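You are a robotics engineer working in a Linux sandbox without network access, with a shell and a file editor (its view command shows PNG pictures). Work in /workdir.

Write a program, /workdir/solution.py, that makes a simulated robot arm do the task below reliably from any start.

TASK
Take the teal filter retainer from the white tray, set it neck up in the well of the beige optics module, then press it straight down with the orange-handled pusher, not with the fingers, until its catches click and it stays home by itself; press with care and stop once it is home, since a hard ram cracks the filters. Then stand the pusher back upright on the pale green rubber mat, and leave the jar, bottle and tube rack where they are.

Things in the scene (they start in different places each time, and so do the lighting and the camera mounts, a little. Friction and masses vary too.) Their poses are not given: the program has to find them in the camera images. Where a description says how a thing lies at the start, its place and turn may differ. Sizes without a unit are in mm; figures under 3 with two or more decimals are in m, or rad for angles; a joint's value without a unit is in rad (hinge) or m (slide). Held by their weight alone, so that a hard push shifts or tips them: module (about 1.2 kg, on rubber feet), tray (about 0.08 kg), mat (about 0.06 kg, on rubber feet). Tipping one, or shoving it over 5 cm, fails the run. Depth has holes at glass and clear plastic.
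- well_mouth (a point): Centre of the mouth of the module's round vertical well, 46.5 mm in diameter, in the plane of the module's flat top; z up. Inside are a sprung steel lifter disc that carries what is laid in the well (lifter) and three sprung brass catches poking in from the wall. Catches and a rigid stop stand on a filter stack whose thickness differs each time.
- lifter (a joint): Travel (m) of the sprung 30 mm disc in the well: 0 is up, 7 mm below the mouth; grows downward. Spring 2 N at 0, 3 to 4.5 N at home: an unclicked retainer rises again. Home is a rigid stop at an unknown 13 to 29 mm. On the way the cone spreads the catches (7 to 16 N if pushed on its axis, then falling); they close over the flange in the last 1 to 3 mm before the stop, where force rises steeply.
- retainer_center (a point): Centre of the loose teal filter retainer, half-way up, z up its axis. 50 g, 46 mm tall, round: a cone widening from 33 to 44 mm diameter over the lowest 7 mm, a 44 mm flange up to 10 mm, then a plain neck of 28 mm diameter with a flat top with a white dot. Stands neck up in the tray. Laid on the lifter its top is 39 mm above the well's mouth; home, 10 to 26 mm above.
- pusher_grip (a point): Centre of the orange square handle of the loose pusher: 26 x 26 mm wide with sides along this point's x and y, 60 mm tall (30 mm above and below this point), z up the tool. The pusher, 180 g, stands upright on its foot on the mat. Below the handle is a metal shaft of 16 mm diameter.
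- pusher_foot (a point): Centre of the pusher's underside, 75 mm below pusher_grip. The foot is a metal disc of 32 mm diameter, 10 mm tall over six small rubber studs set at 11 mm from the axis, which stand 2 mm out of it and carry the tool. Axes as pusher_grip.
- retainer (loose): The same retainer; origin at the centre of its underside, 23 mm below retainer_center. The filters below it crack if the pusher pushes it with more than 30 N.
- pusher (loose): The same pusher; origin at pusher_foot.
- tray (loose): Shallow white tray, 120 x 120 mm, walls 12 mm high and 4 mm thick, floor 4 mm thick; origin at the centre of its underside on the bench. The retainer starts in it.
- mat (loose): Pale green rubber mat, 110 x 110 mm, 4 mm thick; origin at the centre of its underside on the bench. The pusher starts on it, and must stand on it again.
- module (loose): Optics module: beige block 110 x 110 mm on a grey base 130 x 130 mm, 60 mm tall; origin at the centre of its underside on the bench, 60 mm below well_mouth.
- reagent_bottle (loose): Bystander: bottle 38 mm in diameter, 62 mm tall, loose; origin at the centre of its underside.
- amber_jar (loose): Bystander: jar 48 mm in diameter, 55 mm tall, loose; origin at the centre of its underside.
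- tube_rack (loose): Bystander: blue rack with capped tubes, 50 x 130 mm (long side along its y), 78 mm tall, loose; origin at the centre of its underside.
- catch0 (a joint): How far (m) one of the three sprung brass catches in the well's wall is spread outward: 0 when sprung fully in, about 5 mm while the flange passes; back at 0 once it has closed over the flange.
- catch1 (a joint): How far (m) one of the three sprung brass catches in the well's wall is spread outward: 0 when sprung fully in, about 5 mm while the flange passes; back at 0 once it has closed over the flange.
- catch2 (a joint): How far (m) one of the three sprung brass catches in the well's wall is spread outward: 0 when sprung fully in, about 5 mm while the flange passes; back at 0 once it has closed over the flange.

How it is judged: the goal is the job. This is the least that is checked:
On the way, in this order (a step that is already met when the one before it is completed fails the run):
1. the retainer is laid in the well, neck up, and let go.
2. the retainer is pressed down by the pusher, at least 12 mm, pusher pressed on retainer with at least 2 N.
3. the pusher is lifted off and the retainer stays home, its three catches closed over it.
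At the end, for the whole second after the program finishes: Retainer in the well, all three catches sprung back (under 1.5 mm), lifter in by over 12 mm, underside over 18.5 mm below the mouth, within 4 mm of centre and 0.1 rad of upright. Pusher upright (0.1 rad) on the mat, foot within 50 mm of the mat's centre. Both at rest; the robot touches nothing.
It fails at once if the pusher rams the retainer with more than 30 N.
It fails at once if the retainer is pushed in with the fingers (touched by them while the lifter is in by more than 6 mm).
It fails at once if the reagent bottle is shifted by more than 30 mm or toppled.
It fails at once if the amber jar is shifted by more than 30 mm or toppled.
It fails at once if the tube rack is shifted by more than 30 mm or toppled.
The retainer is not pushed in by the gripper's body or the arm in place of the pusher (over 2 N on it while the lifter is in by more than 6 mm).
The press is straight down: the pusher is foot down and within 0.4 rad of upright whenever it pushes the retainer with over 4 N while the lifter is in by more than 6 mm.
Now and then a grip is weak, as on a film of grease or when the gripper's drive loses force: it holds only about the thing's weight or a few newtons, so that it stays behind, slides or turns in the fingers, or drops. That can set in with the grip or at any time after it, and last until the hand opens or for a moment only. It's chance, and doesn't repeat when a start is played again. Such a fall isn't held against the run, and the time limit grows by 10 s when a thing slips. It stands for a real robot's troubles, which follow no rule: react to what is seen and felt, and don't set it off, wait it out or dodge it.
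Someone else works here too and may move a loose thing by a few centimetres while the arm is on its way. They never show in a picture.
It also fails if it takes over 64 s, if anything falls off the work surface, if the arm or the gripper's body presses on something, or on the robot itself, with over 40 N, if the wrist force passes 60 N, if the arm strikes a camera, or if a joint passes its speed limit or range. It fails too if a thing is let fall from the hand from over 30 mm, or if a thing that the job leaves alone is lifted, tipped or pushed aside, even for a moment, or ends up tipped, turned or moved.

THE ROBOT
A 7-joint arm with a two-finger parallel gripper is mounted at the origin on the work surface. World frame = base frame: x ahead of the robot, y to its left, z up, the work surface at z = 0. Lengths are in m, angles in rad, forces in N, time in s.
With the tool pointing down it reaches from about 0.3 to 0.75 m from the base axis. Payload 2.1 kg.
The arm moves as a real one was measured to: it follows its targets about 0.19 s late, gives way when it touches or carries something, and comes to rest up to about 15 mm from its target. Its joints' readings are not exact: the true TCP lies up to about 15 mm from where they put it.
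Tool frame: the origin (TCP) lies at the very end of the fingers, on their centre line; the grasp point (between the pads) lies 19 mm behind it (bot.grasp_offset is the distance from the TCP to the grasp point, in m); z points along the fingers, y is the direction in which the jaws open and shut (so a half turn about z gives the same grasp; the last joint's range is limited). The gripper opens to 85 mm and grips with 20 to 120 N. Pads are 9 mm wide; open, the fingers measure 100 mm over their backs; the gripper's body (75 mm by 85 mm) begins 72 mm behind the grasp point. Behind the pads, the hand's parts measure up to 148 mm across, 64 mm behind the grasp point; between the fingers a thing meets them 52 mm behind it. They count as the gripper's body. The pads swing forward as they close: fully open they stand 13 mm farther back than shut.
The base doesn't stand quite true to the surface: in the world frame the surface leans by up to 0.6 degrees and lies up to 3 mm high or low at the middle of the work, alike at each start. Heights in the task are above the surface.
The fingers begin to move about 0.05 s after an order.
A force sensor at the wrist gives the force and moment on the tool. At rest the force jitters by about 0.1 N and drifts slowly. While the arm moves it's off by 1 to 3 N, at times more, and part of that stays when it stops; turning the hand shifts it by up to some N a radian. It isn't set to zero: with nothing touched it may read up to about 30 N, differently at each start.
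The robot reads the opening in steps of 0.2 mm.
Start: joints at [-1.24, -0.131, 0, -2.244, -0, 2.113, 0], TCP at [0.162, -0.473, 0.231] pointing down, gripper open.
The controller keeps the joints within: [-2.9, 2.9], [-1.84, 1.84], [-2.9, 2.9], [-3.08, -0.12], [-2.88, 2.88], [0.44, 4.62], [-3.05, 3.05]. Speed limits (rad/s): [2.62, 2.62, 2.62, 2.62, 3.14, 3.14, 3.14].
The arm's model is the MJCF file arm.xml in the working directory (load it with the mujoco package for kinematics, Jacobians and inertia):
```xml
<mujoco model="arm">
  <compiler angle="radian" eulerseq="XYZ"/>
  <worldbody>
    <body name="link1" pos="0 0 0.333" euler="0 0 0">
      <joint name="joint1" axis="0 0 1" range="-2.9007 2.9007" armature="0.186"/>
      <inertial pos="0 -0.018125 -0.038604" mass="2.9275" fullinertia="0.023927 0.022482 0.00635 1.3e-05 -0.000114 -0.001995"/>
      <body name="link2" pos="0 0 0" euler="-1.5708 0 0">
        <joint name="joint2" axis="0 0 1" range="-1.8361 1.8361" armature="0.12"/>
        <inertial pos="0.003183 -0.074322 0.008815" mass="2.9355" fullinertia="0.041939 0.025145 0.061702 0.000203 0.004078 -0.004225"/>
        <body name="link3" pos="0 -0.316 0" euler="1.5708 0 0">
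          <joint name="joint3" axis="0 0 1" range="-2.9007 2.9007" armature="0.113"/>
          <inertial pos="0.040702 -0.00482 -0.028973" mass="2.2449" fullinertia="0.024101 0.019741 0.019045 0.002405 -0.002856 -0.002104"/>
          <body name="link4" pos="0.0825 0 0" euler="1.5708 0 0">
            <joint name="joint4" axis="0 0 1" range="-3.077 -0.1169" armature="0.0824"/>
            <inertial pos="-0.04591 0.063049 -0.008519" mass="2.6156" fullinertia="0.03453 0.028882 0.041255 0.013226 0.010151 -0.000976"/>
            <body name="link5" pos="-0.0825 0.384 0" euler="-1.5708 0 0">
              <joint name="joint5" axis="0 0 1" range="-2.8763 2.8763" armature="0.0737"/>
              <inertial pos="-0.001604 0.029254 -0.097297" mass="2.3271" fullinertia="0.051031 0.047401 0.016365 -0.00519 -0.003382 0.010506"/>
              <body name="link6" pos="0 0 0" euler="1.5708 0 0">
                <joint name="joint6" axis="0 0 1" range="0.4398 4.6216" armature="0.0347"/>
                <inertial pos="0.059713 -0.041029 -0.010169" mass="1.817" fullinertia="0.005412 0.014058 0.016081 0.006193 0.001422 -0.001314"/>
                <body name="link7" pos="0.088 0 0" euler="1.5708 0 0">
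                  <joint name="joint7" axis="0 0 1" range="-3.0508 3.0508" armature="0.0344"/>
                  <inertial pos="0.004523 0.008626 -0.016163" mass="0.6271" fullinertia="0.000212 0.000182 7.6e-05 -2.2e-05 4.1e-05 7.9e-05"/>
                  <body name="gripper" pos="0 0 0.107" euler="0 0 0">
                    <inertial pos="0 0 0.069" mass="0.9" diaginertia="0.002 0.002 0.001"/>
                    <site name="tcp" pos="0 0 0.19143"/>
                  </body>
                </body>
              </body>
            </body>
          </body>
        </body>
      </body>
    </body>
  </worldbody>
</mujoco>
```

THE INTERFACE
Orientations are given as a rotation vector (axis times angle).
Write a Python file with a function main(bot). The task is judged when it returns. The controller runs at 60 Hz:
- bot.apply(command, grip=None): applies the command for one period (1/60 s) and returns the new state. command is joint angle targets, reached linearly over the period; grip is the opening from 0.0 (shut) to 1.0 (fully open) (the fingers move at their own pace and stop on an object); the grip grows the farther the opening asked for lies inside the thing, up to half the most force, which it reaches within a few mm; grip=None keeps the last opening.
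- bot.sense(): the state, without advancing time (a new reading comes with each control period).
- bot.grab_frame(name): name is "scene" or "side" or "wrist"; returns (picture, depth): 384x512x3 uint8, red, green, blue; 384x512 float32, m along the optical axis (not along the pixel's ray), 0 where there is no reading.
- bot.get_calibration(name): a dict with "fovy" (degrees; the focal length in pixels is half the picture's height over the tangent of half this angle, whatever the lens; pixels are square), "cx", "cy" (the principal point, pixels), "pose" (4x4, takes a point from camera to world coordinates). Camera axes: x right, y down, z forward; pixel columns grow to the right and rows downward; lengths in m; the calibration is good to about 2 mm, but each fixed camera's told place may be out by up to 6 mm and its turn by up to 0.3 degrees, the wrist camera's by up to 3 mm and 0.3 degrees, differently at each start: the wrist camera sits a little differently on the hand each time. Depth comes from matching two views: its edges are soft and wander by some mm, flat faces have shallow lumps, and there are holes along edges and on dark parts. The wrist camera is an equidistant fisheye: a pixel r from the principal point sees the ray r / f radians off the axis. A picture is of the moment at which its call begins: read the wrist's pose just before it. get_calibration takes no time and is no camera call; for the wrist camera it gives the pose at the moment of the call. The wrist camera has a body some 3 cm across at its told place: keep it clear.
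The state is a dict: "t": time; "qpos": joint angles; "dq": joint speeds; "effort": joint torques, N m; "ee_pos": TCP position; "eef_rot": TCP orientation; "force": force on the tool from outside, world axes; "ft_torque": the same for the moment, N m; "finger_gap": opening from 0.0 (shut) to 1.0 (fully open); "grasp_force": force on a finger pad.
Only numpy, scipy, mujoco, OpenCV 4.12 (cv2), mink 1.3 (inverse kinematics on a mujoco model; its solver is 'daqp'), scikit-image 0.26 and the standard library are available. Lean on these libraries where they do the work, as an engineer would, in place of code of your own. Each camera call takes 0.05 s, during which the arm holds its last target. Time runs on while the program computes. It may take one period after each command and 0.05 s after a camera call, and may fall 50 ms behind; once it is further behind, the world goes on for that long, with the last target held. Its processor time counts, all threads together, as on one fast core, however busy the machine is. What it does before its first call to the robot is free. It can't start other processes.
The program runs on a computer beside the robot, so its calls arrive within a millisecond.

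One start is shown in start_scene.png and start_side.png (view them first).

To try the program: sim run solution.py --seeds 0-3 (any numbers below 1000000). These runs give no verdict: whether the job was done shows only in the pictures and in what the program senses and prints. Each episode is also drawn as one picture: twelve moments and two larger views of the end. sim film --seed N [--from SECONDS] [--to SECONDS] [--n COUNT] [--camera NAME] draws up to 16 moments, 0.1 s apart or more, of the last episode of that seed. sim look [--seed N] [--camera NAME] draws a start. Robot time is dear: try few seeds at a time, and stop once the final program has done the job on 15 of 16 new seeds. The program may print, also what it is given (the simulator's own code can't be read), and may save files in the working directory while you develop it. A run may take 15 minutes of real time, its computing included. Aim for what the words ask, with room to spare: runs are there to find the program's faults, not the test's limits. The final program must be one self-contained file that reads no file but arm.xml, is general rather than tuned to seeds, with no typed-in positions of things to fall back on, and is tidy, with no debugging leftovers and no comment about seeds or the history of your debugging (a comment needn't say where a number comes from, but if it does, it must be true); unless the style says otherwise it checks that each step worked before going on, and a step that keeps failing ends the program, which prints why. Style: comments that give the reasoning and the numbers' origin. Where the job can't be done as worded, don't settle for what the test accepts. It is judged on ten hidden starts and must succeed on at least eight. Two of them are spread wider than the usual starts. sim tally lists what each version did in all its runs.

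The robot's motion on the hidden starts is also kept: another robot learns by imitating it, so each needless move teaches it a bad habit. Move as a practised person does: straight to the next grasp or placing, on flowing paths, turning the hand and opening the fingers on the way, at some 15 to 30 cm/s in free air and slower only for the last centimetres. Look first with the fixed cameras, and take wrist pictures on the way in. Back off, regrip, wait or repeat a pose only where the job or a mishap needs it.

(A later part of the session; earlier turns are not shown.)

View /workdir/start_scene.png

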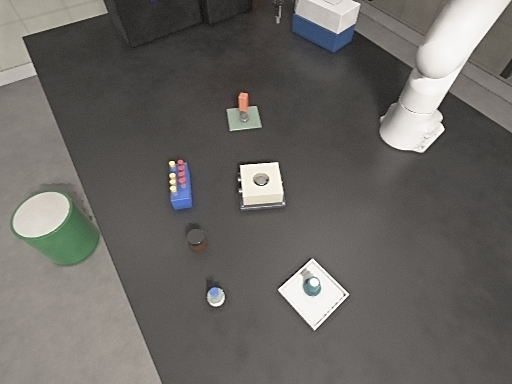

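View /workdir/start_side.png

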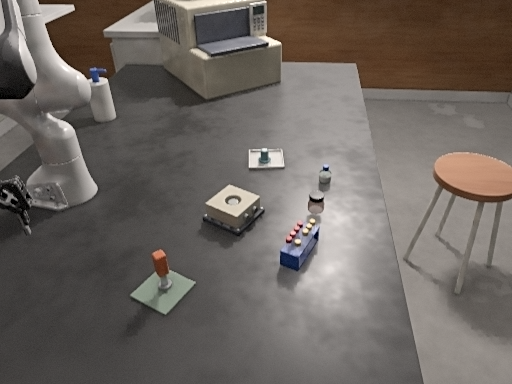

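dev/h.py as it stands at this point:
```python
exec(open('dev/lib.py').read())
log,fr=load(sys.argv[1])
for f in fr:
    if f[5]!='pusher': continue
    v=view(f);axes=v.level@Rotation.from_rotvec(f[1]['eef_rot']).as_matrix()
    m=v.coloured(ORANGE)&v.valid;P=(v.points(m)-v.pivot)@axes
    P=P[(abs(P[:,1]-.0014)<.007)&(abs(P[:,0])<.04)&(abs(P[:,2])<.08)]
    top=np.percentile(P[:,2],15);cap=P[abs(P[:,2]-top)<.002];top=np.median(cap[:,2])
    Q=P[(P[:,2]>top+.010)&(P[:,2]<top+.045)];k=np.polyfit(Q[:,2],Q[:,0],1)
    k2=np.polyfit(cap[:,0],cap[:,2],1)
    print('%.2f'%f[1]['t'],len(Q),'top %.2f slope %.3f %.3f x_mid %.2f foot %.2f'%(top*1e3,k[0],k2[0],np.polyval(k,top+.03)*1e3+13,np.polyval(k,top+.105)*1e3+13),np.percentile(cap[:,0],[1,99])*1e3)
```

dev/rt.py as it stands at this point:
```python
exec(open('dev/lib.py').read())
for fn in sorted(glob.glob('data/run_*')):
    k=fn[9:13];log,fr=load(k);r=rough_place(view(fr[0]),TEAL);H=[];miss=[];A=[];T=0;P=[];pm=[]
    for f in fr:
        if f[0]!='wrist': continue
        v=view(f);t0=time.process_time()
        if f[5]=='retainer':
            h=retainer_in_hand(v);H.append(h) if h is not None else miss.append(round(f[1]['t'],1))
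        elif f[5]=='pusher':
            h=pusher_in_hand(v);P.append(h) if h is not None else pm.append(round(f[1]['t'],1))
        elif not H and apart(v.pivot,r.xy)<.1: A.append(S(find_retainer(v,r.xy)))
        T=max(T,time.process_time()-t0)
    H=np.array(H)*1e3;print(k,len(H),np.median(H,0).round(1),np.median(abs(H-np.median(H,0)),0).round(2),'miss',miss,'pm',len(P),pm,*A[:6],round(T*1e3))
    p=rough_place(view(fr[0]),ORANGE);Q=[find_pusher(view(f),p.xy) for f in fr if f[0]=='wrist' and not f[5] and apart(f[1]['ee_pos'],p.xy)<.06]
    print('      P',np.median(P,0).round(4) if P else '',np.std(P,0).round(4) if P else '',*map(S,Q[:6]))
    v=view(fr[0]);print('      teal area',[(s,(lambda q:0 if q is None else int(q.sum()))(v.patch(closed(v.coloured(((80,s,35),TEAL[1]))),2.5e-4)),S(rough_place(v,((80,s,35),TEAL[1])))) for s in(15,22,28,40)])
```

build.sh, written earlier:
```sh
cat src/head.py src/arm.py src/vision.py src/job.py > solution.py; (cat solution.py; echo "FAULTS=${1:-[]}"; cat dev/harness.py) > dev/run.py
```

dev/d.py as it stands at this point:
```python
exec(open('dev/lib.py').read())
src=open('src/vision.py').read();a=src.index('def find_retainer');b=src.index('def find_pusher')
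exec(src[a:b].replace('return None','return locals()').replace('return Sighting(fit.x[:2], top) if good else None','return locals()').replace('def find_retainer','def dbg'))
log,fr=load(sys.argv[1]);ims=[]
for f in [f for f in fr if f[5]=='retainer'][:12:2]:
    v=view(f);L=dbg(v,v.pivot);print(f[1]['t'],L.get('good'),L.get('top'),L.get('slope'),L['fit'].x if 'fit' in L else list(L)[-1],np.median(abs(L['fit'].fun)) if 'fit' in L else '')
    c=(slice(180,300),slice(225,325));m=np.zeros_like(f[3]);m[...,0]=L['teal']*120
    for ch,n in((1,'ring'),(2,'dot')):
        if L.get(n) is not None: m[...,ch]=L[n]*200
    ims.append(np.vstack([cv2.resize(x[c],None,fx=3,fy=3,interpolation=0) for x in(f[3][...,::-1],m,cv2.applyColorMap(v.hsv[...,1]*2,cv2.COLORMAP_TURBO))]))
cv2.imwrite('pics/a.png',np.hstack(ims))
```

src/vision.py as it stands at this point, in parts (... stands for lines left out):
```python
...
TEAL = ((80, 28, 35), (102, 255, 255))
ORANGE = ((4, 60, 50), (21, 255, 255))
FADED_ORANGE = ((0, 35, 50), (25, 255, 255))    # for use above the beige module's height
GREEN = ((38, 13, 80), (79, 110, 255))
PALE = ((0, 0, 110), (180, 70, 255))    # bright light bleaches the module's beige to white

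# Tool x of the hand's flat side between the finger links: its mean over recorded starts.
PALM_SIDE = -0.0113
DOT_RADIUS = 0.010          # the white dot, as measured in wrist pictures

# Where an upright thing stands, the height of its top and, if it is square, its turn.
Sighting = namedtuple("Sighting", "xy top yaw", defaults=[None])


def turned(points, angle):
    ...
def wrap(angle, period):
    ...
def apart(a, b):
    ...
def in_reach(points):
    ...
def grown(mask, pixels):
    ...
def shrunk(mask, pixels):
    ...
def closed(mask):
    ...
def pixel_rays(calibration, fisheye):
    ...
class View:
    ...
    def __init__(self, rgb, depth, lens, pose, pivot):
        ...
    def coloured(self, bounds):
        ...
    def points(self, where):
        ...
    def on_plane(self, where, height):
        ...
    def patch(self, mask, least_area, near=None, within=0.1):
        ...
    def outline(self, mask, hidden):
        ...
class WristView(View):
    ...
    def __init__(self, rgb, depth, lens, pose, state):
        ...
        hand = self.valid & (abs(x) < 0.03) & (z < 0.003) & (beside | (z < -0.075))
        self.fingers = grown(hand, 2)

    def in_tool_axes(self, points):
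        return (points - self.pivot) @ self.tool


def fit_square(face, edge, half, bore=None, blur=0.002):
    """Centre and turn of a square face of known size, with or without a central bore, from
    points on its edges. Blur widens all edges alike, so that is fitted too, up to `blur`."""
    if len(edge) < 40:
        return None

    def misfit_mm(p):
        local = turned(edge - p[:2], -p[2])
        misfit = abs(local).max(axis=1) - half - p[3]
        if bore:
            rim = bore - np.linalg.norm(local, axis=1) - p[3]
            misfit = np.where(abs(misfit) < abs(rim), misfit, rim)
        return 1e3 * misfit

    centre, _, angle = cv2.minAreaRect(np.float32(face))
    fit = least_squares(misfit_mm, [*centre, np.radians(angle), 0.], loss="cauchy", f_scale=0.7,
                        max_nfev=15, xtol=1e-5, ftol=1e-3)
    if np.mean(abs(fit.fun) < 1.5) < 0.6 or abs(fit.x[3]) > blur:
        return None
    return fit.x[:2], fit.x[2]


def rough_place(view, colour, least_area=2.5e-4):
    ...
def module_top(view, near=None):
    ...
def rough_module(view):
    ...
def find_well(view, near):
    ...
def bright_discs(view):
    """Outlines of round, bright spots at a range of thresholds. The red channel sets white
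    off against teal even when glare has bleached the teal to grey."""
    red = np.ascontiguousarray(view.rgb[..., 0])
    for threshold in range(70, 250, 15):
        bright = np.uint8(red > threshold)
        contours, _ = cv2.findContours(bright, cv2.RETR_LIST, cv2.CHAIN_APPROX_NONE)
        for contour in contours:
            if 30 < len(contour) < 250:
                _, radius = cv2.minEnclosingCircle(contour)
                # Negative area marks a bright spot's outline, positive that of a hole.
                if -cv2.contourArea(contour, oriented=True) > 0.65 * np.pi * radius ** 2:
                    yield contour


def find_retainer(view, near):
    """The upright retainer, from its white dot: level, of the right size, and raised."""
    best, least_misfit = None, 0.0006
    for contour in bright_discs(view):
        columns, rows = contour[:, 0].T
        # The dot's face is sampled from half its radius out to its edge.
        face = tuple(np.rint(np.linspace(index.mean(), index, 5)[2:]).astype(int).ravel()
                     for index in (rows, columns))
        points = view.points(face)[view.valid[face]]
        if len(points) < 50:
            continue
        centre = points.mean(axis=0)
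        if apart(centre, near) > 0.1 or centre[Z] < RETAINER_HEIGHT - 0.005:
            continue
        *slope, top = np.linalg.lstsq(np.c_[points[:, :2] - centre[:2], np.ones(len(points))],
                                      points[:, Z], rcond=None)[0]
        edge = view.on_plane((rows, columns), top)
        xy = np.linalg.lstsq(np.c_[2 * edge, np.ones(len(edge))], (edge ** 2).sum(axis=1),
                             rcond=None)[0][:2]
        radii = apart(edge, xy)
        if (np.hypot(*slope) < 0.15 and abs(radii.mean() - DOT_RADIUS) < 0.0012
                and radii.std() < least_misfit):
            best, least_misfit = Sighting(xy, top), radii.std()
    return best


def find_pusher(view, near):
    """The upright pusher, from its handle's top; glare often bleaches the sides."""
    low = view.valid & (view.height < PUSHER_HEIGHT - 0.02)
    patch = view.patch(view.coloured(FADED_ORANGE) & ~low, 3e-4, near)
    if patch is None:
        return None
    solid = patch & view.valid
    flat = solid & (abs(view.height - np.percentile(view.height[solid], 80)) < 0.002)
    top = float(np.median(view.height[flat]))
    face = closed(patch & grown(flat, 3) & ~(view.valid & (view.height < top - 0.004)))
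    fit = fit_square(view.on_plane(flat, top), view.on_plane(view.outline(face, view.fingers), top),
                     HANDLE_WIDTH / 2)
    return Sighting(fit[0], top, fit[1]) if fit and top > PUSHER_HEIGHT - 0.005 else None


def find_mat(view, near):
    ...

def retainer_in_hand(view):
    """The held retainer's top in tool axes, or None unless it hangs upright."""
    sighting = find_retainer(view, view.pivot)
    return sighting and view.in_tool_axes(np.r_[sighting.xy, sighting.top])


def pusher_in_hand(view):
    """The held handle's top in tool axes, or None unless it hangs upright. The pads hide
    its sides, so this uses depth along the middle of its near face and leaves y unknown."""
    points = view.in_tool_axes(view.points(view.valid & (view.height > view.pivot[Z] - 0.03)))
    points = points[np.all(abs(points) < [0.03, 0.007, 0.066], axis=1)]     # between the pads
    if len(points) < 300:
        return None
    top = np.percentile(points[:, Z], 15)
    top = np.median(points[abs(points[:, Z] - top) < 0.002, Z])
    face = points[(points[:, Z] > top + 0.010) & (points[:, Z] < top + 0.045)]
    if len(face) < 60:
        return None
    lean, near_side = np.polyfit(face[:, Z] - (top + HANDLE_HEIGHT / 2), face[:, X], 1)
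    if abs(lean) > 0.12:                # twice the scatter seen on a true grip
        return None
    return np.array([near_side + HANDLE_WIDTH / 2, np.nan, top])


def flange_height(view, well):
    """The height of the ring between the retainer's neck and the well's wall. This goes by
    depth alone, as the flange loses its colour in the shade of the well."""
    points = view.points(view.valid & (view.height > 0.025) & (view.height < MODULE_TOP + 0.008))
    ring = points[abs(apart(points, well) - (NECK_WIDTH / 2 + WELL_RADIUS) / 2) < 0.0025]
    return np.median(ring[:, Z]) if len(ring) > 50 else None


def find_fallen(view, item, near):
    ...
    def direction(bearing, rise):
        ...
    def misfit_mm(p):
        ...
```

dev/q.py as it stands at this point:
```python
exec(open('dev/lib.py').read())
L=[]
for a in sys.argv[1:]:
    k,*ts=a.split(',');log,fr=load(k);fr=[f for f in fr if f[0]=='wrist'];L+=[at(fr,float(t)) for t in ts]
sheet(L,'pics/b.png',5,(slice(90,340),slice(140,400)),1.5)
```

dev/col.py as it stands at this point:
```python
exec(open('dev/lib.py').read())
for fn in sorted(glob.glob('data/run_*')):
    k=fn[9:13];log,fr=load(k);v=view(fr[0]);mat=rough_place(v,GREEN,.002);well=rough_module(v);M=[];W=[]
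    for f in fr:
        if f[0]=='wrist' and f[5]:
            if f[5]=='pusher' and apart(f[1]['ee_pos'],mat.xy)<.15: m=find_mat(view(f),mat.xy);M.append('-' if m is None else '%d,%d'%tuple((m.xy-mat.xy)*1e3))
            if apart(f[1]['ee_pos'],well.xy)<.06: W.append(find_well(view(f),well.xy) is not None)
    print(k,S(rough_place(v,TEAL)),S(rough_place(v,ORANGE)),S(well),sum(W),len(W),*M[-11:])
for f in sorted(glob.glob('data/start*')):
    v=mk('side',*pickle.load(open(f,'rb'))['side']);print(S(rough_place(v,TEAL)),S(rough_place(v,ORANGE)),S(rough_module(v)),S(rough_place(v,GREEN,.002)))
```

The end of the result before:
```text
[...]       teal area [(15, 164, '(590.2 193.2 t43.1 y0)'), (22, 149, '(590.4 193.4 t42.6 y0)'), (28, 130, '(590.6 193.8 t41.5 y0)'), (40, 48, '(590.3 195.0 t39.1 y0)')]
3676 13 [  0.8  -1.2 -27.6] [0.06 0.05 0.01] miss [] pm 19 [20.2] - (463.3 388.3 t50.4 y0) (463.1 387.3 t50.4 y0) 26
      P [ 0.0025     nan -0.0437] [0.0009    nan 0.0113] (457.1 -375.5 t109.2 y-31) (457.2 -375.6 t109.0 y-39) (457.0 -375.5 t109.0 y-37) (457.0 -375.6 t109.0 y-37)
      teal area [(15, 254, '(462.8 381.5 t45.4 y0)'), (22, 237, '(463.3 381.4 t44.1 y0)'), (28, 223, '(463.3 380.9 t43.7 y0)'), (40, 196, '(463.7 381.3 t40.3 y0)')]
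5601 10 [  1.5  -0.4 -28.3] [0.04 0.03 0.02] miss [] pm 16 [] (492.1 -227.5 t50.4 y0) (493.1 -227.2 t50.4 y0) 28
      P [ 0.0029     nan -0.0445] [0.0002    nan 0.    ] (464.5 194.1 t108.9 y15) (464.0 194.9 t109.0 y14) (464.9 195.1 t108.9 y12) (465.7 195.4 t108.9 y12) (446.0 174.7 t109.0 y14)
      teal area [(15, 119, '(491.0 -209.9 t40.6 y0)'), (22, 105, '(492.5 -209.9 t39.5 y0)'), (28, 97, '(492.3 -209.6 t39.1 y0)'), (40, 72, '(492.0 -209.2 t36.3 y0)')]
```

```bash
cd /workdir; cat > dev/d.py <<'E'
exec(open('dev/lib.py').read())
src=open('src/vision.py').read();a=src.index('def pusher_in_hand');b=src.index('def flange_height')
exec(src[a:b].replace('return None','return locals()').replace('return np.array(','return locals();(').replace('def pusher_in_hand','def dbg'))
a=src.index('def find_retainer');b=src.index('def find_pusher')
exec(src[a:b].replace("        if (np.hypot(*slope)","        print('   ',np.round(slope,2),round(radii.mean()*1e3,2),round(radii.std()*1e3,2))\n        if (np.hypot(*slope)"))
F=[]
for k,ts in(('0118',(5.1,5.3,6)),('2952',(5.2,5.6))):
    fr=load(k)[1]
    for t in ts: f=at(fr,t);F.append(f);v=view(f);print(k,t,find_retainer(v,v.pivot))
for k,ts in(('0118',(10.7,15.2,11.2)),('0139',(8.9,9.8,12.9,9.3)),('2952',(10.6,))):
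    fr=load(k)[1]
    for t in ts: f=at(fr,t);F.append(f);L=dbg(view(f));print(k,t,len(L['points']),L.get('top'),len(L.get('face',[])),L.get('lean'),L.get('near_side'))
sheet(F[:10],'pics/b.png',5,(slice(170,320),slice(210,340)),3)
E
python dev/d.py
```

View /workdir/pics/b.png

```text
    [ 0. -0.] 9.0 0.76
0118 5.1 None
    [ 0.   -0.02] 8.96 0.81
0118 5.3 None
    [-0.01 -0.02] 9.2 0.25
    [-0.01 -0.03] 8.68 1.08
0118 6 Sighting(xy=array([0.5708, 0.2499]), top=np.float64(0.13532015757087967), yaw=None)
    [-0.01  0.01] 8.96 0.71
    [-0.01  0.01] 8.57 0.83
    [-0.01  0.02] 8.27 1.02
    [-0.02  0.02] 7.98 1.19
    [-0.02  0.02] 7.7 1.32
2952 5.2 None
    [-0.02  0.01] 8.75 0.87
2952 5.6 None
0118 10.7 2642 -0.04413174988729857 709 -0.12051842060878905 -0.011078117535397497
0118 15.2 2657 -0.044133483430306555 701 -0.1253610259904599 -0.011030332727632375
0118 11.2 2615 -0.04416076975688905 689 -0.06437324854219674 -0.011071554767035703
0139 8.9 2605 -0.04363652108199888 700 -0.15315105899158196 -0.010131255818733163
0139 9.8 2613 -0.04363804086445247 694 -0.1493007128604714 -0.010200732859825772
0139 12.9 2573 -0.0436757675007009 699 -0.10495183513224712 -0.010180036938692726
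0139 9.3 2615 -0.043702544651941344 689 -0.10709535505797645 -0.010181205942229665
2952 10.6 0 None 0 None None
```

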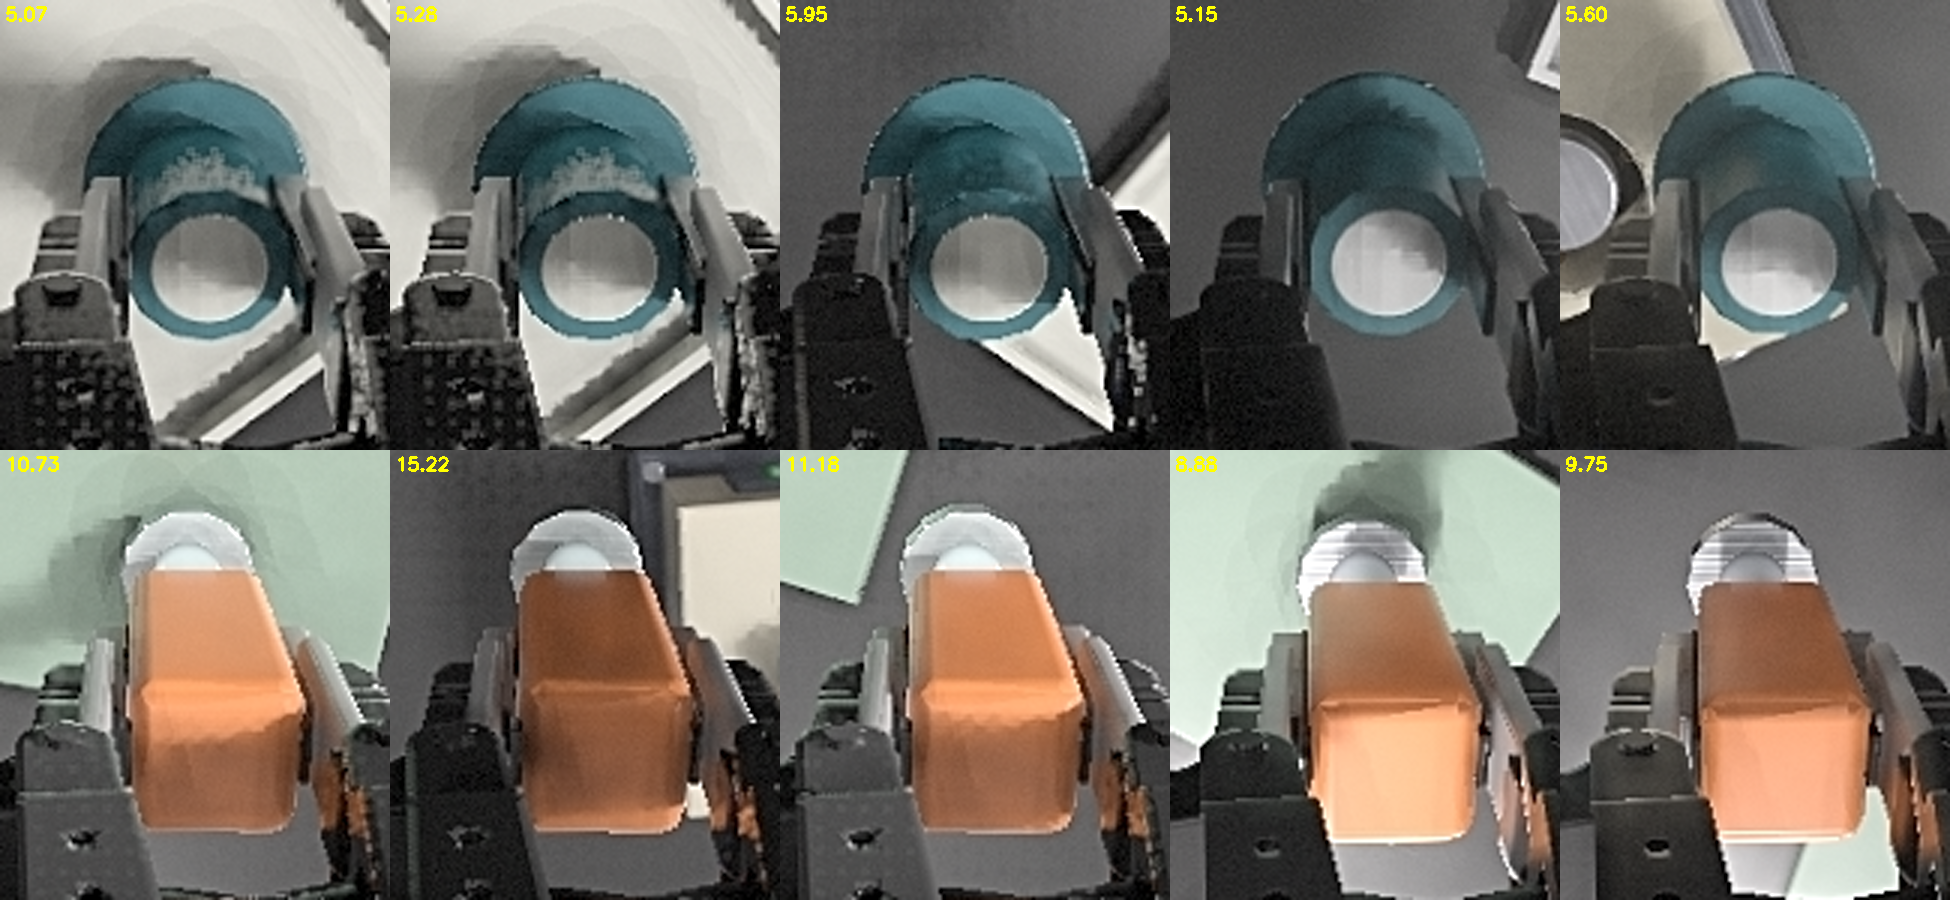

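```bash
cd /workdir; cat > dev/h.py <<'E'
exec(open('dev/lib.py').read())
for fn in sorted(glob.glob('data/run_*')):
  k=fn[9:13];fr=[f for f in load(k)[1] if f[5]=='pusher'][:9];O=[]
  for f in fr:
    v=view(f);m=v.valid&(v.height>v.pivot[2]-.03);P=v.in_tool_axes(v.points(m));P=P[np.all(abs(P)<[.03,.007,.066],axis=1)]
    if len(P)<300: continue
    top=np.percentile(P[:,2],15);top=np.median(P[abs(P[:,2]-top)<.002,2]);cap=P[abs(P[:,2]-top)<.004];c=np.median(cap[:,0]);cap=cap[abs(cap[:,0]-c)<.007]
    bins=[np.median(P[abs(P[:,2]-top-z)<.004,0])*1e3+13 for z in(.012,.02,.03,.04,.05)]
    R=(v.rays.reshape(-1,3)@v.tool).reshape(384,512,3);o=v.in_tool_axes(v.origin);rb=f[3][...,0].astype(int)-f[3][...,2]
    def xy(z): return o[:2]+R[...,:2]*((z-o[2])/R[...,2:])
    a=xy(top+.001);sel=(abs(a[...,1])<.005)&(abs(a[...,0])<.02)&(a[...,0]>0);ref=np.median(rb[sel&(a[...,0]<.008)]);far=np.percentile(a[sel&(rb>ref/2),0],99.5)*1e3-13
    b=xy(top+.06);sel=(abs(b[...,1])<.005)&(b[...,0]>-.025)&(b[...,0]<-.005);ref=np.median(rb[sel&(b[...,0]>-.009)]);near=np.percentile(b[sel&(rb>ref/2),0],.5)*1e3+13
    O.append([np.polyfit(cap[:,0],cap[:,2],1)[0]*100,*bins,c*1e3,far,near])
  if O: print(k,np.median(O,0).round(1),'sd',np.std(O,0).round(1))
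E
python dev/h.py
```

```text
0118 [-1.2  1.7  1.8  1.5  1.6  1.6 -1.5  0.5  2.9] sd [0.6 0.2 0.2 0.2 0.3 0.2 0.1 0.3 0.3]
0139 [-1.   2.6  2.9  2.1  2.2  2.5 -0.7  0.2  4.3] sd [0.7 0.1 0.1 0.1 0.1 0.1 0.1 0.2 0.1]
0672 [-1.1 -0.3 -0.  -0.2 -0.1 -0.1 -3.3 -2.2  1.2] sd [0.7 0.1 0.1 0.1 0.2 0.2 0.1 0.2 0.2]
1064 [-1.   2.7  2.5  2.4  2.4  2.5 -0.6  0.7  3.6] sd [8.9 2.9 2.9 2.4 2.7 2.5 0.7 2.3 5.8]
1087 [-1.2  2.1  2.1  2.5  2.4  2.2 -0.7  0.7  4. ] sd [0.5 0.1 0.2 0.2 0.2 0.2 0.1 0.2 0.2]
1238 [-0.4  1.1  1.   1.   0.9  1.  -1.8 -0.6  2.8] sd [0.6 0.1 0.2 0.2 0.2 0.2 0.1 0.2 4.5]
1552 [-1.2  5.6  5.9  5.8  5.8  5.6  2.3  3.7 -2.4] sd [1.  1.7 2.  2.1 2.1 1.9 1.8 1.9 6.3]
1967 [-1.8  1.9  1.3  1.6  1.5  1.2 -1.3  0.6  2.9] sd [0.6 0.1 0.2 0.2 0.2 0.1 0.1 0.3 4.6]
2261 [-0.2  2.2  2.1  2.1  2.1  2.1 -0.7  0.7  3.5] sd [0.4 0.1 0.1 0.1 0.2 0.1 0.1 0.5 0. ]
2370 [-1.6  1.9  1.8  2.   2.   1.7 -1.4  0.8  3. ] sd [0.6 0.1 0.1 0.1 0.2 0.2 0.2 0.2 0. ]
2502 [-1.1  2.4  2.4  2.4  2.4  2.6 -0.7  1.   4. ] sd [0.7 0.1 0.1 0.1 0.1 0.1 0.1 0.  0. ]
2519 [-0.9 -0.8 -1.1 -1.1 -0.8 -0.6 -3.9 -2.6  0.2] sd [0.5 0.1 0.1 0.1 0.1 0.2 0.1 0.2 0. ]
2952 [-0.6  2.3  2.4  2.1  2.3  2.3 -0.9  0.7  3.8] sd [0.6 0.3 0.3 0.4 0.4 0.4 0.2 0.1 0.4]
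3676 [-1.   2.3  2.2  1.9  1.8  1.9 -1.1  0.4  3.5] sd [0.6 0.8 0.8 0.7 0.8 0.9 1.  1.  0.8]
5601 [-0.7  2.5  2.6  2.6  2.4  2.9 -0.7  0.3  3.8] sd [0.5 0.2 0.1 0.1 0.1 0.1 0.1 0.1 4.9]
```

```bash
cd /workdir; python - <<'E'
def rep(a,b):
    global s
    assert a in s,a
    s=s.replace(a,b)
s=open('src/vision.py').read()
rep("range(70, 250, 15)","np.geomspace(30, 240, 16)")
rep("DOT_RADIUS = 0.010          #","DOT_RADIUS = 0.0093         #")
a=s.index("        *slope, top = np.linalg.lstsq(np.c_[points[:, :2] - centre[:2]");b=s.index("def find_pusher")
s=s[:a]+'''        slope, top = fit_plane(points)
        xy, radius, misfit = fit_circle(view.on_plane((rows, columns), top))
        if slope < TIPPED and abs(radius - DOT_RADIUS) < 0.0012 and misfit < least_misfit:
            best, least_misfit = Sighting(xy, top), misfit
    return best


'''+s[b:]
rep("def fit_square(",'''def fit_plane(points):
    """The steepness of the plane through some points, and its height at their middle."""
    design = np.c_[points[:, :2] - points[:, :2].mean(axis=0), np.ones(len(points))]
    *slopes, height = np.linalg.lstsq(design, points[:, Z], rcond=None)[0]
    return np.hypot(*slopes), height


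def fit_circle(edge):
    """Centre, radius and misfit of the best 70 % of an edge: a shadow may bite off the rest."""
    keep = np.ones(len(edge), bool)
    for _ in range(5):
        design = np.c_[2 * edge[keep], np.ones(keep.sum())]
        centre = np.linalg.lstsq(design, (edge[keep] ** 2).sum(axis=1), rcond=None)[0][:2]
        radii = apart(edge, centre)
        misfits = abs(radii - np.median(radii))
        misfit = np.percentile(misfits, 70)
        keep = misfits <= misfit
    return centre, np.median(radii), misfit


def fit_square(''')
rep("DOT_RADIUS = ","TIPPED = 0.15               # a top steeper than this is not that of an upright thing\nDOT_RADIUS = ")
a=s.index("    face = points[(points[:, Z] > top + 0.010)");b=s.index("def flange_height")
s=s[:a]+'''    cap = points[abs(points[:, Z] - top) < 0.004]
    cap = cap[abs(cap[:, X] - np.median(cap[:, X])) < 0.007]
    face = points[(points[:, Z] > top + 0.010) & (points[:, Z] < top + 0.045)]
    if min(len(cap), len(face)) < 60 or fit_plane(cap)[0] > TIPPED:
        return None
    return np.array([np.median(face[:, X]) + HANDLE_WIDTH / 2, np.nan, top])


'''+s[b:]
rep("(view.height < top - 0.004)))","(view.height < top - 0.002)))")
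open('src/vision.py','w').write(s)
E
sh build.sh; sed -i '/teal area/d; /      P/d; /p=rough_place/d' dev/rt.py; cat >> dev/rt.py <<'E'
    i=[i for i,f in enumerate(fr) if f[5]=='pusher']
    if i:
        v=view(fr[i[0]]);h=pusher_in_hand(v);Q=[find_pusher(view(f),v.pivot) for f in fr[i[0]-4:i[0]]]
        print('      ',h[0].round(4),[None if q is None else (v.in_tool_axes(np.r_[q.xy,q.top])[:2]*1e3).round(1).tolist() for q in Q])
E
OMP_NUM_THREADS=1 python dev/rt.py
```

```text
0118 9 [  1.5   0.6 -28.3] [0.1  0.04 0.02] miss [] pm 18 [] - (600.2 377.0 t50.6 y0) (600.0 376.4 t50.5 y0) (600.2 376.8 t50.7 y0) 41
       0.0014 [[-0.4, 0.3], [-0.6, 0.3], [-0.3, 1.2], [0.3, 0.6]]
0139 11 [  0.6  -0.8 -27.4] [0.05 0.01 0.02] miss [] pm 18 [] (581.1 -228.8 t50.5 y0) - (583.0 -228.8 t50.2 y0) 49
       0.0025 [[-0.2, -1.8], [0.3, -1.2], [0.3, -0.5], [0.3, -1.1]]
0369 11 [  1.5  -0.6 -28. ] [0.15 0.01 0.07] miss [] pm 0 [] (598.9 288.2 t50.3 y0) (599.6 288.8 t50.2 y0) (599.7 288.9 t50.2 y0) (599.4 288.8 t50.2 y0) (599.7 289.1 t50.3 y0) 44
0672 10 [ -0.4   1.7 -27.8] [0.05 0.01 0.03] miss [] pm 18 [] (602.3 -273.6 t50.2 y0) (603.0 -273.5 t50.5 y0) (604.4 -273.1 t50.5 y0) (605.2 -272.6 t50.5 y0) (605.9 -272.2 t50.6 y0) 40
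       -0.0 [[-4.2, 0.4], [-3.8, 2.1], [-2.2, 1.3], [-2.3, 1.4]]
1064 8 [  0.6   2.3 -28. ] [0.04 0.03 0.03] miss [] pm 5 [11.1, 11.5] - (525.0 218.9 t50.6 y0) (524.2 218.6 t50.7 y0) 46
       0.0023 [[-0.4, 2.5], [-0.2, 2.0], [0.8, 2.2], [1.0, 1.9]]
1087 7 [  1.2  -1.  -28.3] [0.03 0.01 0.08] miss [] pm 20 [] - (521.7 234.7 t50.2 y0) (521.8 234.9 t50.1 y0) (521.9 235.1 t50.0 y0) 44
       0.0023 [[1.0, -0.7], [0.4, 0.3], [0.1, -0.6], [0.1, -0.8]]
1238 10 [  1.4   0.3 -28.2] [0.04 0.01 0.04] miss [] pm 18 [] (537.2 -179.1 t50.8 y0) (537.9 -178.6 t50.8 y0) (538.5 -178.2 t50.9 y0) 43
       0.001 [[0.3, -0.8], [0.5, -1.0], [0.4, -0.5], [0.3, 0.4]]
1261 6 [  0.2  -1.9 -27.8] [0.14 0.03 0.07] miss [4.7] pm 0 [] - (594.6 -255.0 t50.5 y0) (594.9 -255.2 t50.4 y0) (595.1 -254.7 t50.5 y0) 44
1552 10 [  1.9   1.5 -29.4] [0.2  0.07 0.11] miss [] pm 10 [16.4] (585.7 -162.1 t50.7 y0) (586.4 -162.2 t50.7 y0) (586.7 -161.5 t50.7 y0) 49
       0.003 [[-0.9, 1.8], [0.2, 0.8], [0.8, 1.0], [1.5, 0.8]]
1967 19 [  0.8  -0.3 -28.9] [0.1  0.02 0.07] miss [3.9] pm 9 [] (515.7 -318.1 t50.8 y0) (516.1 -317.9 t50.9 y0) (516.9 -317.8 t51.0 y0) 47
       0.0016 [[0.6, -1.1], [0.7, -1.2], [-0.4, -0.5], [0.4, 0.1]]
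2261 9 [ -0.4  -0.2 -27.6] [0.03 0.05 0.03] miss [] pm 16 [] (615.9 -236.5 t50.3 y0) (616.6 -236.3 t50.6 y0) (617.2 -236.1 t50.4 y0) 51
       0.002 [[1.4, 0.7], [1.5, 1.1], [0.7, 0.1], [1.1, 0.4]]
2370 8 [  0.9  -1.6 -28.1] [0.02 0.03 0.03] miss [] pm 18 [] (604.7 187.6 t50.2 y0) (605.0 187.1 t50.2 y0) (604.9 186.5 t50.4 y0) (604.8 186.9 t50.5 y0) 46
       0.0019 [[1.0, -1.6], [-0.1, -1.3], [0.1, -1.4], [0.1, -2.0]]
2502 11 [  0.4  -1.3 -23.5] [0.04 0.04 0.03] miss [] pm 13 [] (531.6 345.9 t50.6 y0) (531.7 346.2 t50.7 y0) (531.7 346.2 t50.6 y0) 47
       0.0023 [[0.7, -2.5], [0.1, -1.7], [0.3, -1.9], [0.5, -1.4]]
2519 8 [  0.1  -1.3 -27.9] [0.06 0.01 0.01] miss [] pm 26 [] (533.3 -265.7 t50.5 y0) (534.3 -265.8 t50.6 y0) (535.2 -265.4 t50.7 y0) (535.5 -265.0 t50.7 y0) 45
       -0.001 [[-3.1, -1.6], [-2.6, -1.6], [-2.2, -1.8], [-2.4, -1.3]]
2952 8 [  0.5  -1.  -27.4] [0.06 0.05 0.02] miss [5.4] pm 21 [10.6, 11.0] (588.6 176.6 t50.3 y0) (589.0 176.9 t50.4 y0) (588.9 177.4 t50.4 y0) 49
       0.0022 [[0.9, -2.1], [0.8, -0.7], [0.8, -1.1], [1.0, -1.4]]
3676 13 [  0.8  -1.2 -27.6] [0.09 0.02 0.02] miss [] pm 20 [] - (463.2 388.3 t50.4 y0) (463.0 387.3 t50.4 y0) 45
       0.0019 [None, [0.4, -1.0], [0.4, -1.7], [0.4, -1.2]]
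5601 10 [  1.5  -0.5 -28.3] [0.05 0.05 0.03] miss [] pm 16 [] (492.0 -227.4 t50.4 y0) (493.0 -227.2 t50.4 y0) 47
       0.0026 [[-0.2, -1.1], [0.6, -1.8], [0.6, -0.8], [0.7, 0.3]]
```

```bash
cd /workdir && cat src/vision.py
```

```bash
cd /workdir && cat src/job.py
```

```bash
cd /workdir && cat src/head.py src/arm.py; cat dev/rt.py; cat build.sh
```

```text
# ---------------------------------------------------------------------------------------
# Vision
# ---------------------------------------------------------------------------------------
# OpenCV hue, saturation and value bounds, set wide around values read off the pictures.
TEAL = ((80, 28, 35), (102, 255, 255))
ORANGE = ((4, 60, 50), (21, 255, 255))
FADED_ORANGE = ((0, 35, 50), (25, 255, 255))    # for use above the beige module's height
GREEN = ((38, 13, 80), (79, 110, 255))
PALE = ((0, 0, 110), (180, 70, 255))    # bright light bleaches the module's beige to white

# Tool x of the hand's flat side between the finger links: its mean over recorded starts.
PALM_SIDE = -0.0113
TIPPED = 0.15               # a top steeper than this is not that of an upright thing
DOT_RADIUS = 0.0093         # the white dot, as measured in wrist pictures

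# Where an upright thing stands, the height of its top and, if it is square, its turn.
Sighting = namedtuple("Sighting", "xy top yaw", defaults=[None])


def turned(points, angle):
    c, s = np.cos(angle), np.sin(angle)
    return points @ np.array([[c, s], [-s, c]])


def wrap(angle, period):
    return (angle + period / 2) % period - period / 2


def apart(a, b):
    """Horizontal distance between points."""
    return np.linalg.norm(a[..., :2] - b[..., :2], axis=-1)


def in_reach(points):
    radius = np.hypot(points[..., X], points[..., Y])
    return (radius > REACH[0]) & (radius < REACH[1]) & (points[..., X] > 0.15)


def grown(mask, pixels):
    return cv2.dilate(mask.astype(np.uint8), np.ones((2 * pixels + 1,) * 2, np.uint8)) > 0


def shrunk(mask, pixels):
    return ~grown(~mask, pixels)


def closed(mask):
    return shrunk(grown(mask, 1), 1)


def pixel_rays(calibration, fisheye):
    """Each pixel's ray in camera axes, scaled to unit depth, and the focal length."""
    rows, columns = np.indices((384, 512))
    focal = len(rows) / 2 / np.tan(np.radians(calibration["fovy"]) / 2)
    x, y = (columns - calibration["cx"]) / focal, (rows - calibration["cy"]) / focal
    if fisheye:
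        angle = np.hypot(x, y) + 1e-9
        x, y = x * np.tan(angle) / angle, y * np.tan(angle) / angle
    return np.dstack([x, y, np.ones_like(x)]).astype(np.float32), focal


class View:
    """One colour and depth picture, levelled about `pivot` so that the bench is z = 0."""

    def __init__(self, rgb, depth, lens, pose, pivot):
        rays, self.focal = lens
        self.rgb, self.depth = rgb, depth
        self.hsv = cv2.cvtColor(rgb, cv2.COLOR_RGB2HSV)
        self.valid = depth > 0
        self.fingers = np.zeros(depth.shape, bool)
        axes, origin = pose[:3, :3], pose[:3, 3]

        sample = (rays[::6, ::6] * depth[::6, ::6, None])[self.valid[::6, ::6]] @ axes.T + origin
        sample = sample[(abs(sample[:, Z]) < 0.03) & (apart(sample, pivot) < 0.45)]
        design = np.c_[sample[:, :2] - pivot[:2], np.ones(len(sample))]
        keep = np.ones(len(sample), bool)
        for _ in range(8):      # trimming sheds the mat, the tray and the feet of things
            plane = np.linalg.lstsq(design[keep], sample[keep, Z], rcond=None)[0]
            misfit = abs(sample[:, Z] - design @ plane)
            keep = misfit < 3 * np.median(misfit[keep])
        self.bench = np.array([plane[2], plane[1], -plane[0]])

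        self.level = Rotation.from_rotvec([*self.bench[1:], 0]).inv().as_matrix()
        self.pivot = pivot - [0, 0, plane[2]]
        self.origin = self.pivot + self.level @ (origin - pivot)
        self.rays = cv2.transform(rays, (self.level @ axes).astype(np.float32))
        self.height = self.rays[..., Z] * depth + np.float32(self.origin[Z])

    def coloured(self, bounds):
        return (cv2.inRange(self.hsv, *bounds) > 0) & ~self.fingers

    def points(self, where):
        """Where depth puts the chosen pixels."""
        return self.origin + self.rays[where] * self.depth[where][:, None]

    def on_plane(self, where, height):
        """Where the chosen pixels' rays meet a level plane: sharper than depth at edges."""
        rays = self.rays[where]
        return self.origin[:2] + rays[:, :2] * ((height - self.origin[Z]) / rays[:, Z:])

    def patch(self, mask, least_area, near=None, within=0.1):
        """The largest connected patch in the arm's reach, and near a place if one is given.
        A patch with mostly no depth is glass: the amber jar, which can pass for orange."""
        _, labels, stats, _ = cv2.connectedComponentsWithStats(mask.astype(np.uint8))
        for label in 1 + np.argsort(-stats[1:, cv2.CC_STAT_AREA])[:12]:
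            patch, size = labels == label, stats[label, cv2.CC_STAT_AREA]
            solid = np.nonzero(patch & self.valid)
            if len(solid[0]) < max(12, size / 2):
                continue
            solid = tuple(index[::1 + size // 400] for index in solid)
            centre = np.median(self.points(solid), axis=0)
            area = size * (np.median(self.depth[solid]) / self.focal) ** 2
            if (area > least_area and in_reach(centre) and -0.01 < centre[Z] < 0.25
                    and (near is None or apart(centre, near) < within)):
                return patch
        return None

    def outline(self, mask, hidden):
        """Some 200 edge pixels of a mask, away from the picture's border and from `hidden`."""
        contours, _ = cv2.findContours(mask.astype(np.uint8), cv2.RETR_LIST, cv2.CHAIN_APPROX_NONE)
        pixels = [contour[:, 0] for contour in contours if len(contour) > 20]
        columns, rows = np.vstack([np.zeros((0, 2), int), *pixels]).T
        hidden = grown(hidden, 4)
        hidden[[0, -1]] = hidden[:, [0, -1]] = True
        clear = ~hidden[rows, columns]
        stride = 1 + clear.sum() // 200
        return rows[clear][::stride], columns[clear][::stride]


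class WristView(View):
    """A wrist picture. It is levelled about the TCP, so that what it shows stays right
    relative to the fingers whatever the error of the joint readings."""

    def __init__(self, rgb, depth, lens, pose, state):
        tcp, tool = state["ee_pos"], Rotation.from_rotvec(state["eef_rot"]).as_matrix()
        local = cv2.transform(lens[0] * depth[..., None], np.float32(
            np.c_[tool.T @ pose[:3, :3], tool.T @ (pose[:3, 3] - tcp)]))
        x, y, z = cv2.split(local)
        # The camera may sit 3 mm off, enough for the round neck to squirt out of 9 mm pads.
        # The hand's own side shows by how much.
        palm = (depth > 0) & (abs(x) < 0.03) & (abs(y) < 0.004) & (abs(z + 0.0925) < 0.0125)
        pose = pose.copy()
        if palm.sum() > 100:
            pose[:3, 3] -= tool[:, X] * np.clip(np.median(x[palm]) - PALM_SIDE, -0.004, 0.004)
        super().__init__(rgb, depth, lens, pose, tcp)
        self.tool = self.level @ tool
        # The glossy fingers mirror the colours of whatever is near them.
        beside = abs(y) > state["finger_gap"] * GAP_MAX / 2 + 0.004
        hand = self.valid & (abs(x) < 0.03) & (z < 0.003) & (beside | (z < -0.075))
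        self.fingers = grown(hand, 2)

    def in_tool_axes(self, points):
        return (points - self.pivot) @ self.tool


def fit_plane(points):
    """The steepness of the plane through some points, and its height at their middle."""
    design = np.c_[points[:, :2] - points[:, :2].mean(axis=0), np.ones(len(points))]
    *slopes, height = np.linalg.lstsq(design, points[:, Z], rcond=None)[0]
    return np.hypot(*slopes), height


def fit_circle(edge):
    """Centre, radius and misfit of the best 70 % of an edge: a shadow may bite off the rest."""
    keep = np.ones(len(edge), bool)
    for _ in range(5):
        design = np.c_[2 * edge[keep], np.ones(keep.sum())]
        centre = np.linalg.lstsq(design, (edge[keep] ** 2).sum(axis=1), rcond=None)[0][:2]
        radii = apart(edge, centre)
        misfits = abs(radii - np.median(radii))
        misfit = np.percentile(misfits, 70)
        keep = misfits <= misfit
    return centre, np.median(radii), misfit


def fit_square(face, edge, half, bore=None, blur=0.002):
    """Centre and turn of a square face of known size, with or without a central bore, from
    points on its edges. Blur widens all edges alike, so that is fitted too, up to `blur`."""
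    if len(edge) < 40:
        return None

    def misfit_mm(p):
        local = turned(edge - p[:2], -p[2])
        misfit = abs(local).max(axis=1) - half - p[3]
        if bore:
            rim = bore - np.linalg.norm(local, axis=1) - p[3]
            misfit = np.where(abs(misfit) < abs(rim), misfit, rim)
        return 1e3 * misfit

    centre, _, angle = cv2.minAreaRect(np.float32(face))
    fit = least_squares(misfit_mm, [*centre, np.radians(angle), 0.], loss="cauchy", f_scale=0.7,
                        max_nfev=15, xtol=1e-5, ftol=1e-3)
    if np.mean(abs(fit.fun) < 1.5) < 0.6 or abs(fit.x[3]) > blur:
        return None
    return fit.x[:2], fit.x[2]


def rough_place(view, colour, least_area=2.5e-4):
    """A coloured thing's place from afar, to a centimetre or two."""
    patch = view.patch(closed(view.coloured(colour)), least_area)
    if patch is None:
        return None
    points = view.points(patch & view.valid)
    return Sighting(np.median(points[:, :2], axis=0), np.percentile(points[:, Z], 90))


def module_top(view, near=None):
    flat = view.coloured(PALE) & view.valid & (abs(view.height - MODULE_TOP) < 0.008)
    return view.patch(closed(flat), 0.002, near, 0.12)


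def rough_module(view):
    patch = module_top(view)
    if patch is None:
        return None
    centre, _, angle = cv2.minAreaRect(np.float32(view.on_plane(patch, MODULE_TOP)))
    return Sighting(np.array(centre), MODULE_TOP, np.radians(angle))


def find_well(view, near):
    """The well's mouth, from the edges of the module's top."""
    patch = module_top(view, near)
    if patch is None:
        return None
    # Depth says which face it is; brightness says where exactly that face ends.
    value = view.hsv[..., 2]
    face = grown(patch, 5) & (value > 0.78 * np.median(value[patch]))
    above = view.valid & (view.height > MODULE_TOP + 0.008) | view.coloured(TEAL) & (value > 60)
    fit = fit_square(view.on_plane(patch, MODULE_TOP)[::7],
                     view.on_plane(view.outline(face, above), MODULE_TOP), MODULE_HALF, WELL_RADIUS)
    return fit and Sighting(fit[0], MODULE_TOP, fit[1])


def bright_discs(view):
    """Outlines of round, bright spots at a range of thresholds. The red channel sets white
    off against teal even when glare has bleached the teal to grey."""
    red = np.ascontiguousarray(view.rgb[..., 0])
    for threshold in np.geomspace(30, 240, 16):
        bright = np.uint8(red > threshold)
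        contours, _ = cv2.findContours(bright, cv2.RETR_LIST, cv2.CHAIN_APPROX_NONE)
        for contour in contours:
            if 30 < len(contour) < 250:
                _, radius = cv2.minEnclosingCircle(contour)
                # Negative area marks a bright spot's outline, positive that of a hole.
                if -cv2.contourArea(contour, oriented=True) > 0.65 * np.pi * radius ** 2:
                    yield contour


def find_retainer(view, near):
    """The upright retainer, from its white dot: level, of the right size, and raised."""
    best, least_misfit = None, 0.0006
    for contour in bright_discs(view):
        columns, rows = contour[:, 0].T
        # The dot's face is sampled from half its radius out to its edge.
        face = tuple(np.rint(np.linspace(index.mean(), index, 5)[2:]).astype(int).ravel()
                     for index in (rows, columns))
        points = view.points(face)[view.valid[face]]
        if len(points) < 50:
            continue
        centre = points.mean(axis=0)
        if apart(centre, near) > 0.1 or centre[Z] < RETAINER_HEIGHT - 0.005:
            continue
        slope, top = fit_plane(points)
        xy, radius, misfit = fit_circle(view.on_plane((rows, columns), top))
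        if slope < TIPPED and abs(radius - DOT_RADIUS) < 0.0012 and misfit < least_misfit:
            best, least_misfit = Sighting(xy, top), misfit
    return best


def find_pusher(view, near):
    """The upright pusher, from its handle's top; glare often bleaches the sides."""
    low = view.valid & (view.height < PUSHER_HEIGHT - 0.02)
    patch = view.patch(view.coloured(FADED_ORANGE) & ~low, 3e-4, near)
    if patch is None:
        return None
    solid = patch & view.valid
    flat = solid & (abs(view.height - np.percentile(view.height[solid], 80)) < 0.002)
    top = float(np.median(view.height[flat]))
    face = closed(patch & grown(flat, 3) & ~(view.valid & (view.height < top - 0.002)))
    fit = fit_square(view.on_plane(flat, top), view.on_plane(view.outline(face, view.fingers), top),
                     HANDLE_WIDTH / 2)
    return Sighting(fit[0], top, fit[1]) if fit and top > PUSHER_HEIGHT - 0.005 else None


def find_mat(view, near):
    """The mat's centre, from those of its edges that the hand and the pusher leave in view."""
    above = view.valid & (view.height > 2 * MAT_TOP)
    bleached = view.coloured(PALE) & view.valid & (view.height > 0.7 * MAT_TOP)
    patch = view.patch(closed((view.coloured(GREEN) | bleached) & ~above), 0.002, near, 0.12)
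    if patch is None:
        return None
    edge = view.outline(patch, above | view.fingers)
    fit = fit_square(view.on_plane(patch, MAT_TOP)[::7], view.on_plane(edge, MAT_TOP),
                     MAT_HALF, blur=0.004)
    return fit and Sighting(fit[0], MAT_TOP)


def retainer_in_hand(view):
    """The held retainer's top in tool axes, or None unless it hangs upright."""
    sighting = find_retainer(view, view.pivot)
    return sighting and view.in_tool_axes(np.r_[sighting.xy, sighting.top])


def pusher_in_hand(view):
    """The held handle's top in tool axes, or None unless it hangs upright. The pads hide
    its sides, so this uses depth along the middle of its near face and leaves y unknown."""
    points = view.in_tool_axes(view.points(view.valid & (view.height > view.pivot[Z] - 0.03)))
    points = points[np.all(abs(points) < [0.03, 0.007, 0.066], axis=1)]     # between the pads
    if len(points) < 300:
        return None
    top = np.percentile(points[:, Z], 15)
    top = np.median(points[abs(points[:, Z] - top) < 0.002, Z])
    cap = points[abs(points[:, Z] - top) < 0.004]
    cap = cap[abs(cap[:, X] - np.median(cap[:, X])) < 0.007]
    face = points[(points[:, Z] > top + 0.010) & (points[:, Z] < top + 0.045)]
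    if min(len(cap), len(face)) < 60 or fit_plane(cap)[0] > TIPPED:
        return None
    return np.array([np.median(face[:, X]) + HANDLE_WIDTH / 2, np.nan, top])


def flange_height(view, well):
    """The height of the ring between the retainer's neck and the well's wall. This goes by
    depth alone, as the flange loses its colour in the shade of the well."""
    points = view.points(view.valid & (view.height > 0.025) & (view.height < MODULE_TOP + 0.008))
    ring = points[abs(apart(points, well) - (NECK_WIDTH / 2 + WELL_RADIUS) / 2) < 0.0025]
    return np.median(ring[:, Z]) if len(ring) > 50 else None


def find_fallen(view, item, near):
    """The grip point and axis of a thing that is not upright, by fitting its profile, as
    a body of revolution, to the depth of it. Returns None unless the fit is close."""
    patch = view.patch(closed(view.coloured(item.colour)), 4e-4, near)
    if patch is None:
        return None
    own = shrunk(patch & view.valid, 1)
    if own.sum() < 60:
        return None
    middle, top = np.median(view.points(own), axis=0), np.percentile(view.height[own], 95)
    # The pusher's bare shaft and foot tell which end is which.
    level = view.valid & ~view.fingers & (view.height > top - 0.012) & (view.height < top + 0.008)
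    points = view.points(own | shrunk(level, 1))
    points = points[apart(points, middle) < 0.8 * item.height]
    points = points[::1 + len(points) // 300]
    corners = np.array(item.profile) / 1e3 - [item.grip, 0]
    profile = cKDTree(np.linspace(corners[:-1], corners[1:], 200).reshape(-1, 2))

    def direction(bearing, rise):
        return np.r_[turned(np.array([np.cos(rise), 0]), bearing), np.sin(rise)]

    def misfit_mm(p):
        relative, axis = points - p[:3], direction(*p[3:])
        radius = np.linalg.norm(np.cross(relative, axis), axis=1)
        return 1e3 * profile.query(np.c_[relative @ axis, radius])[0]

    guesses = [np.r_[middle - [0, 0, item.width / 2], bearing, rise]
               for bearing in np.arange(12) * np.pi / 6 for rise in (-0.1, 1.)]
    guesses.sort(key=lambda p: np.log1p(misfit_mm(p) ** 2 / 9).sum())
    fit = min((least_squares(misfit_mm, p, loss="cauchy", f_scale=1.5, max_nfev=25,
                             x_scale=[0.01, 0.01, 0.01, 0.3, 0.3]) for p in guesses[:5]),
              key=lambda result: result.cost)
    return (fit.x[:3], direction(*fit.x[3:])) if np.median(fit.fun) < 2 else None
```

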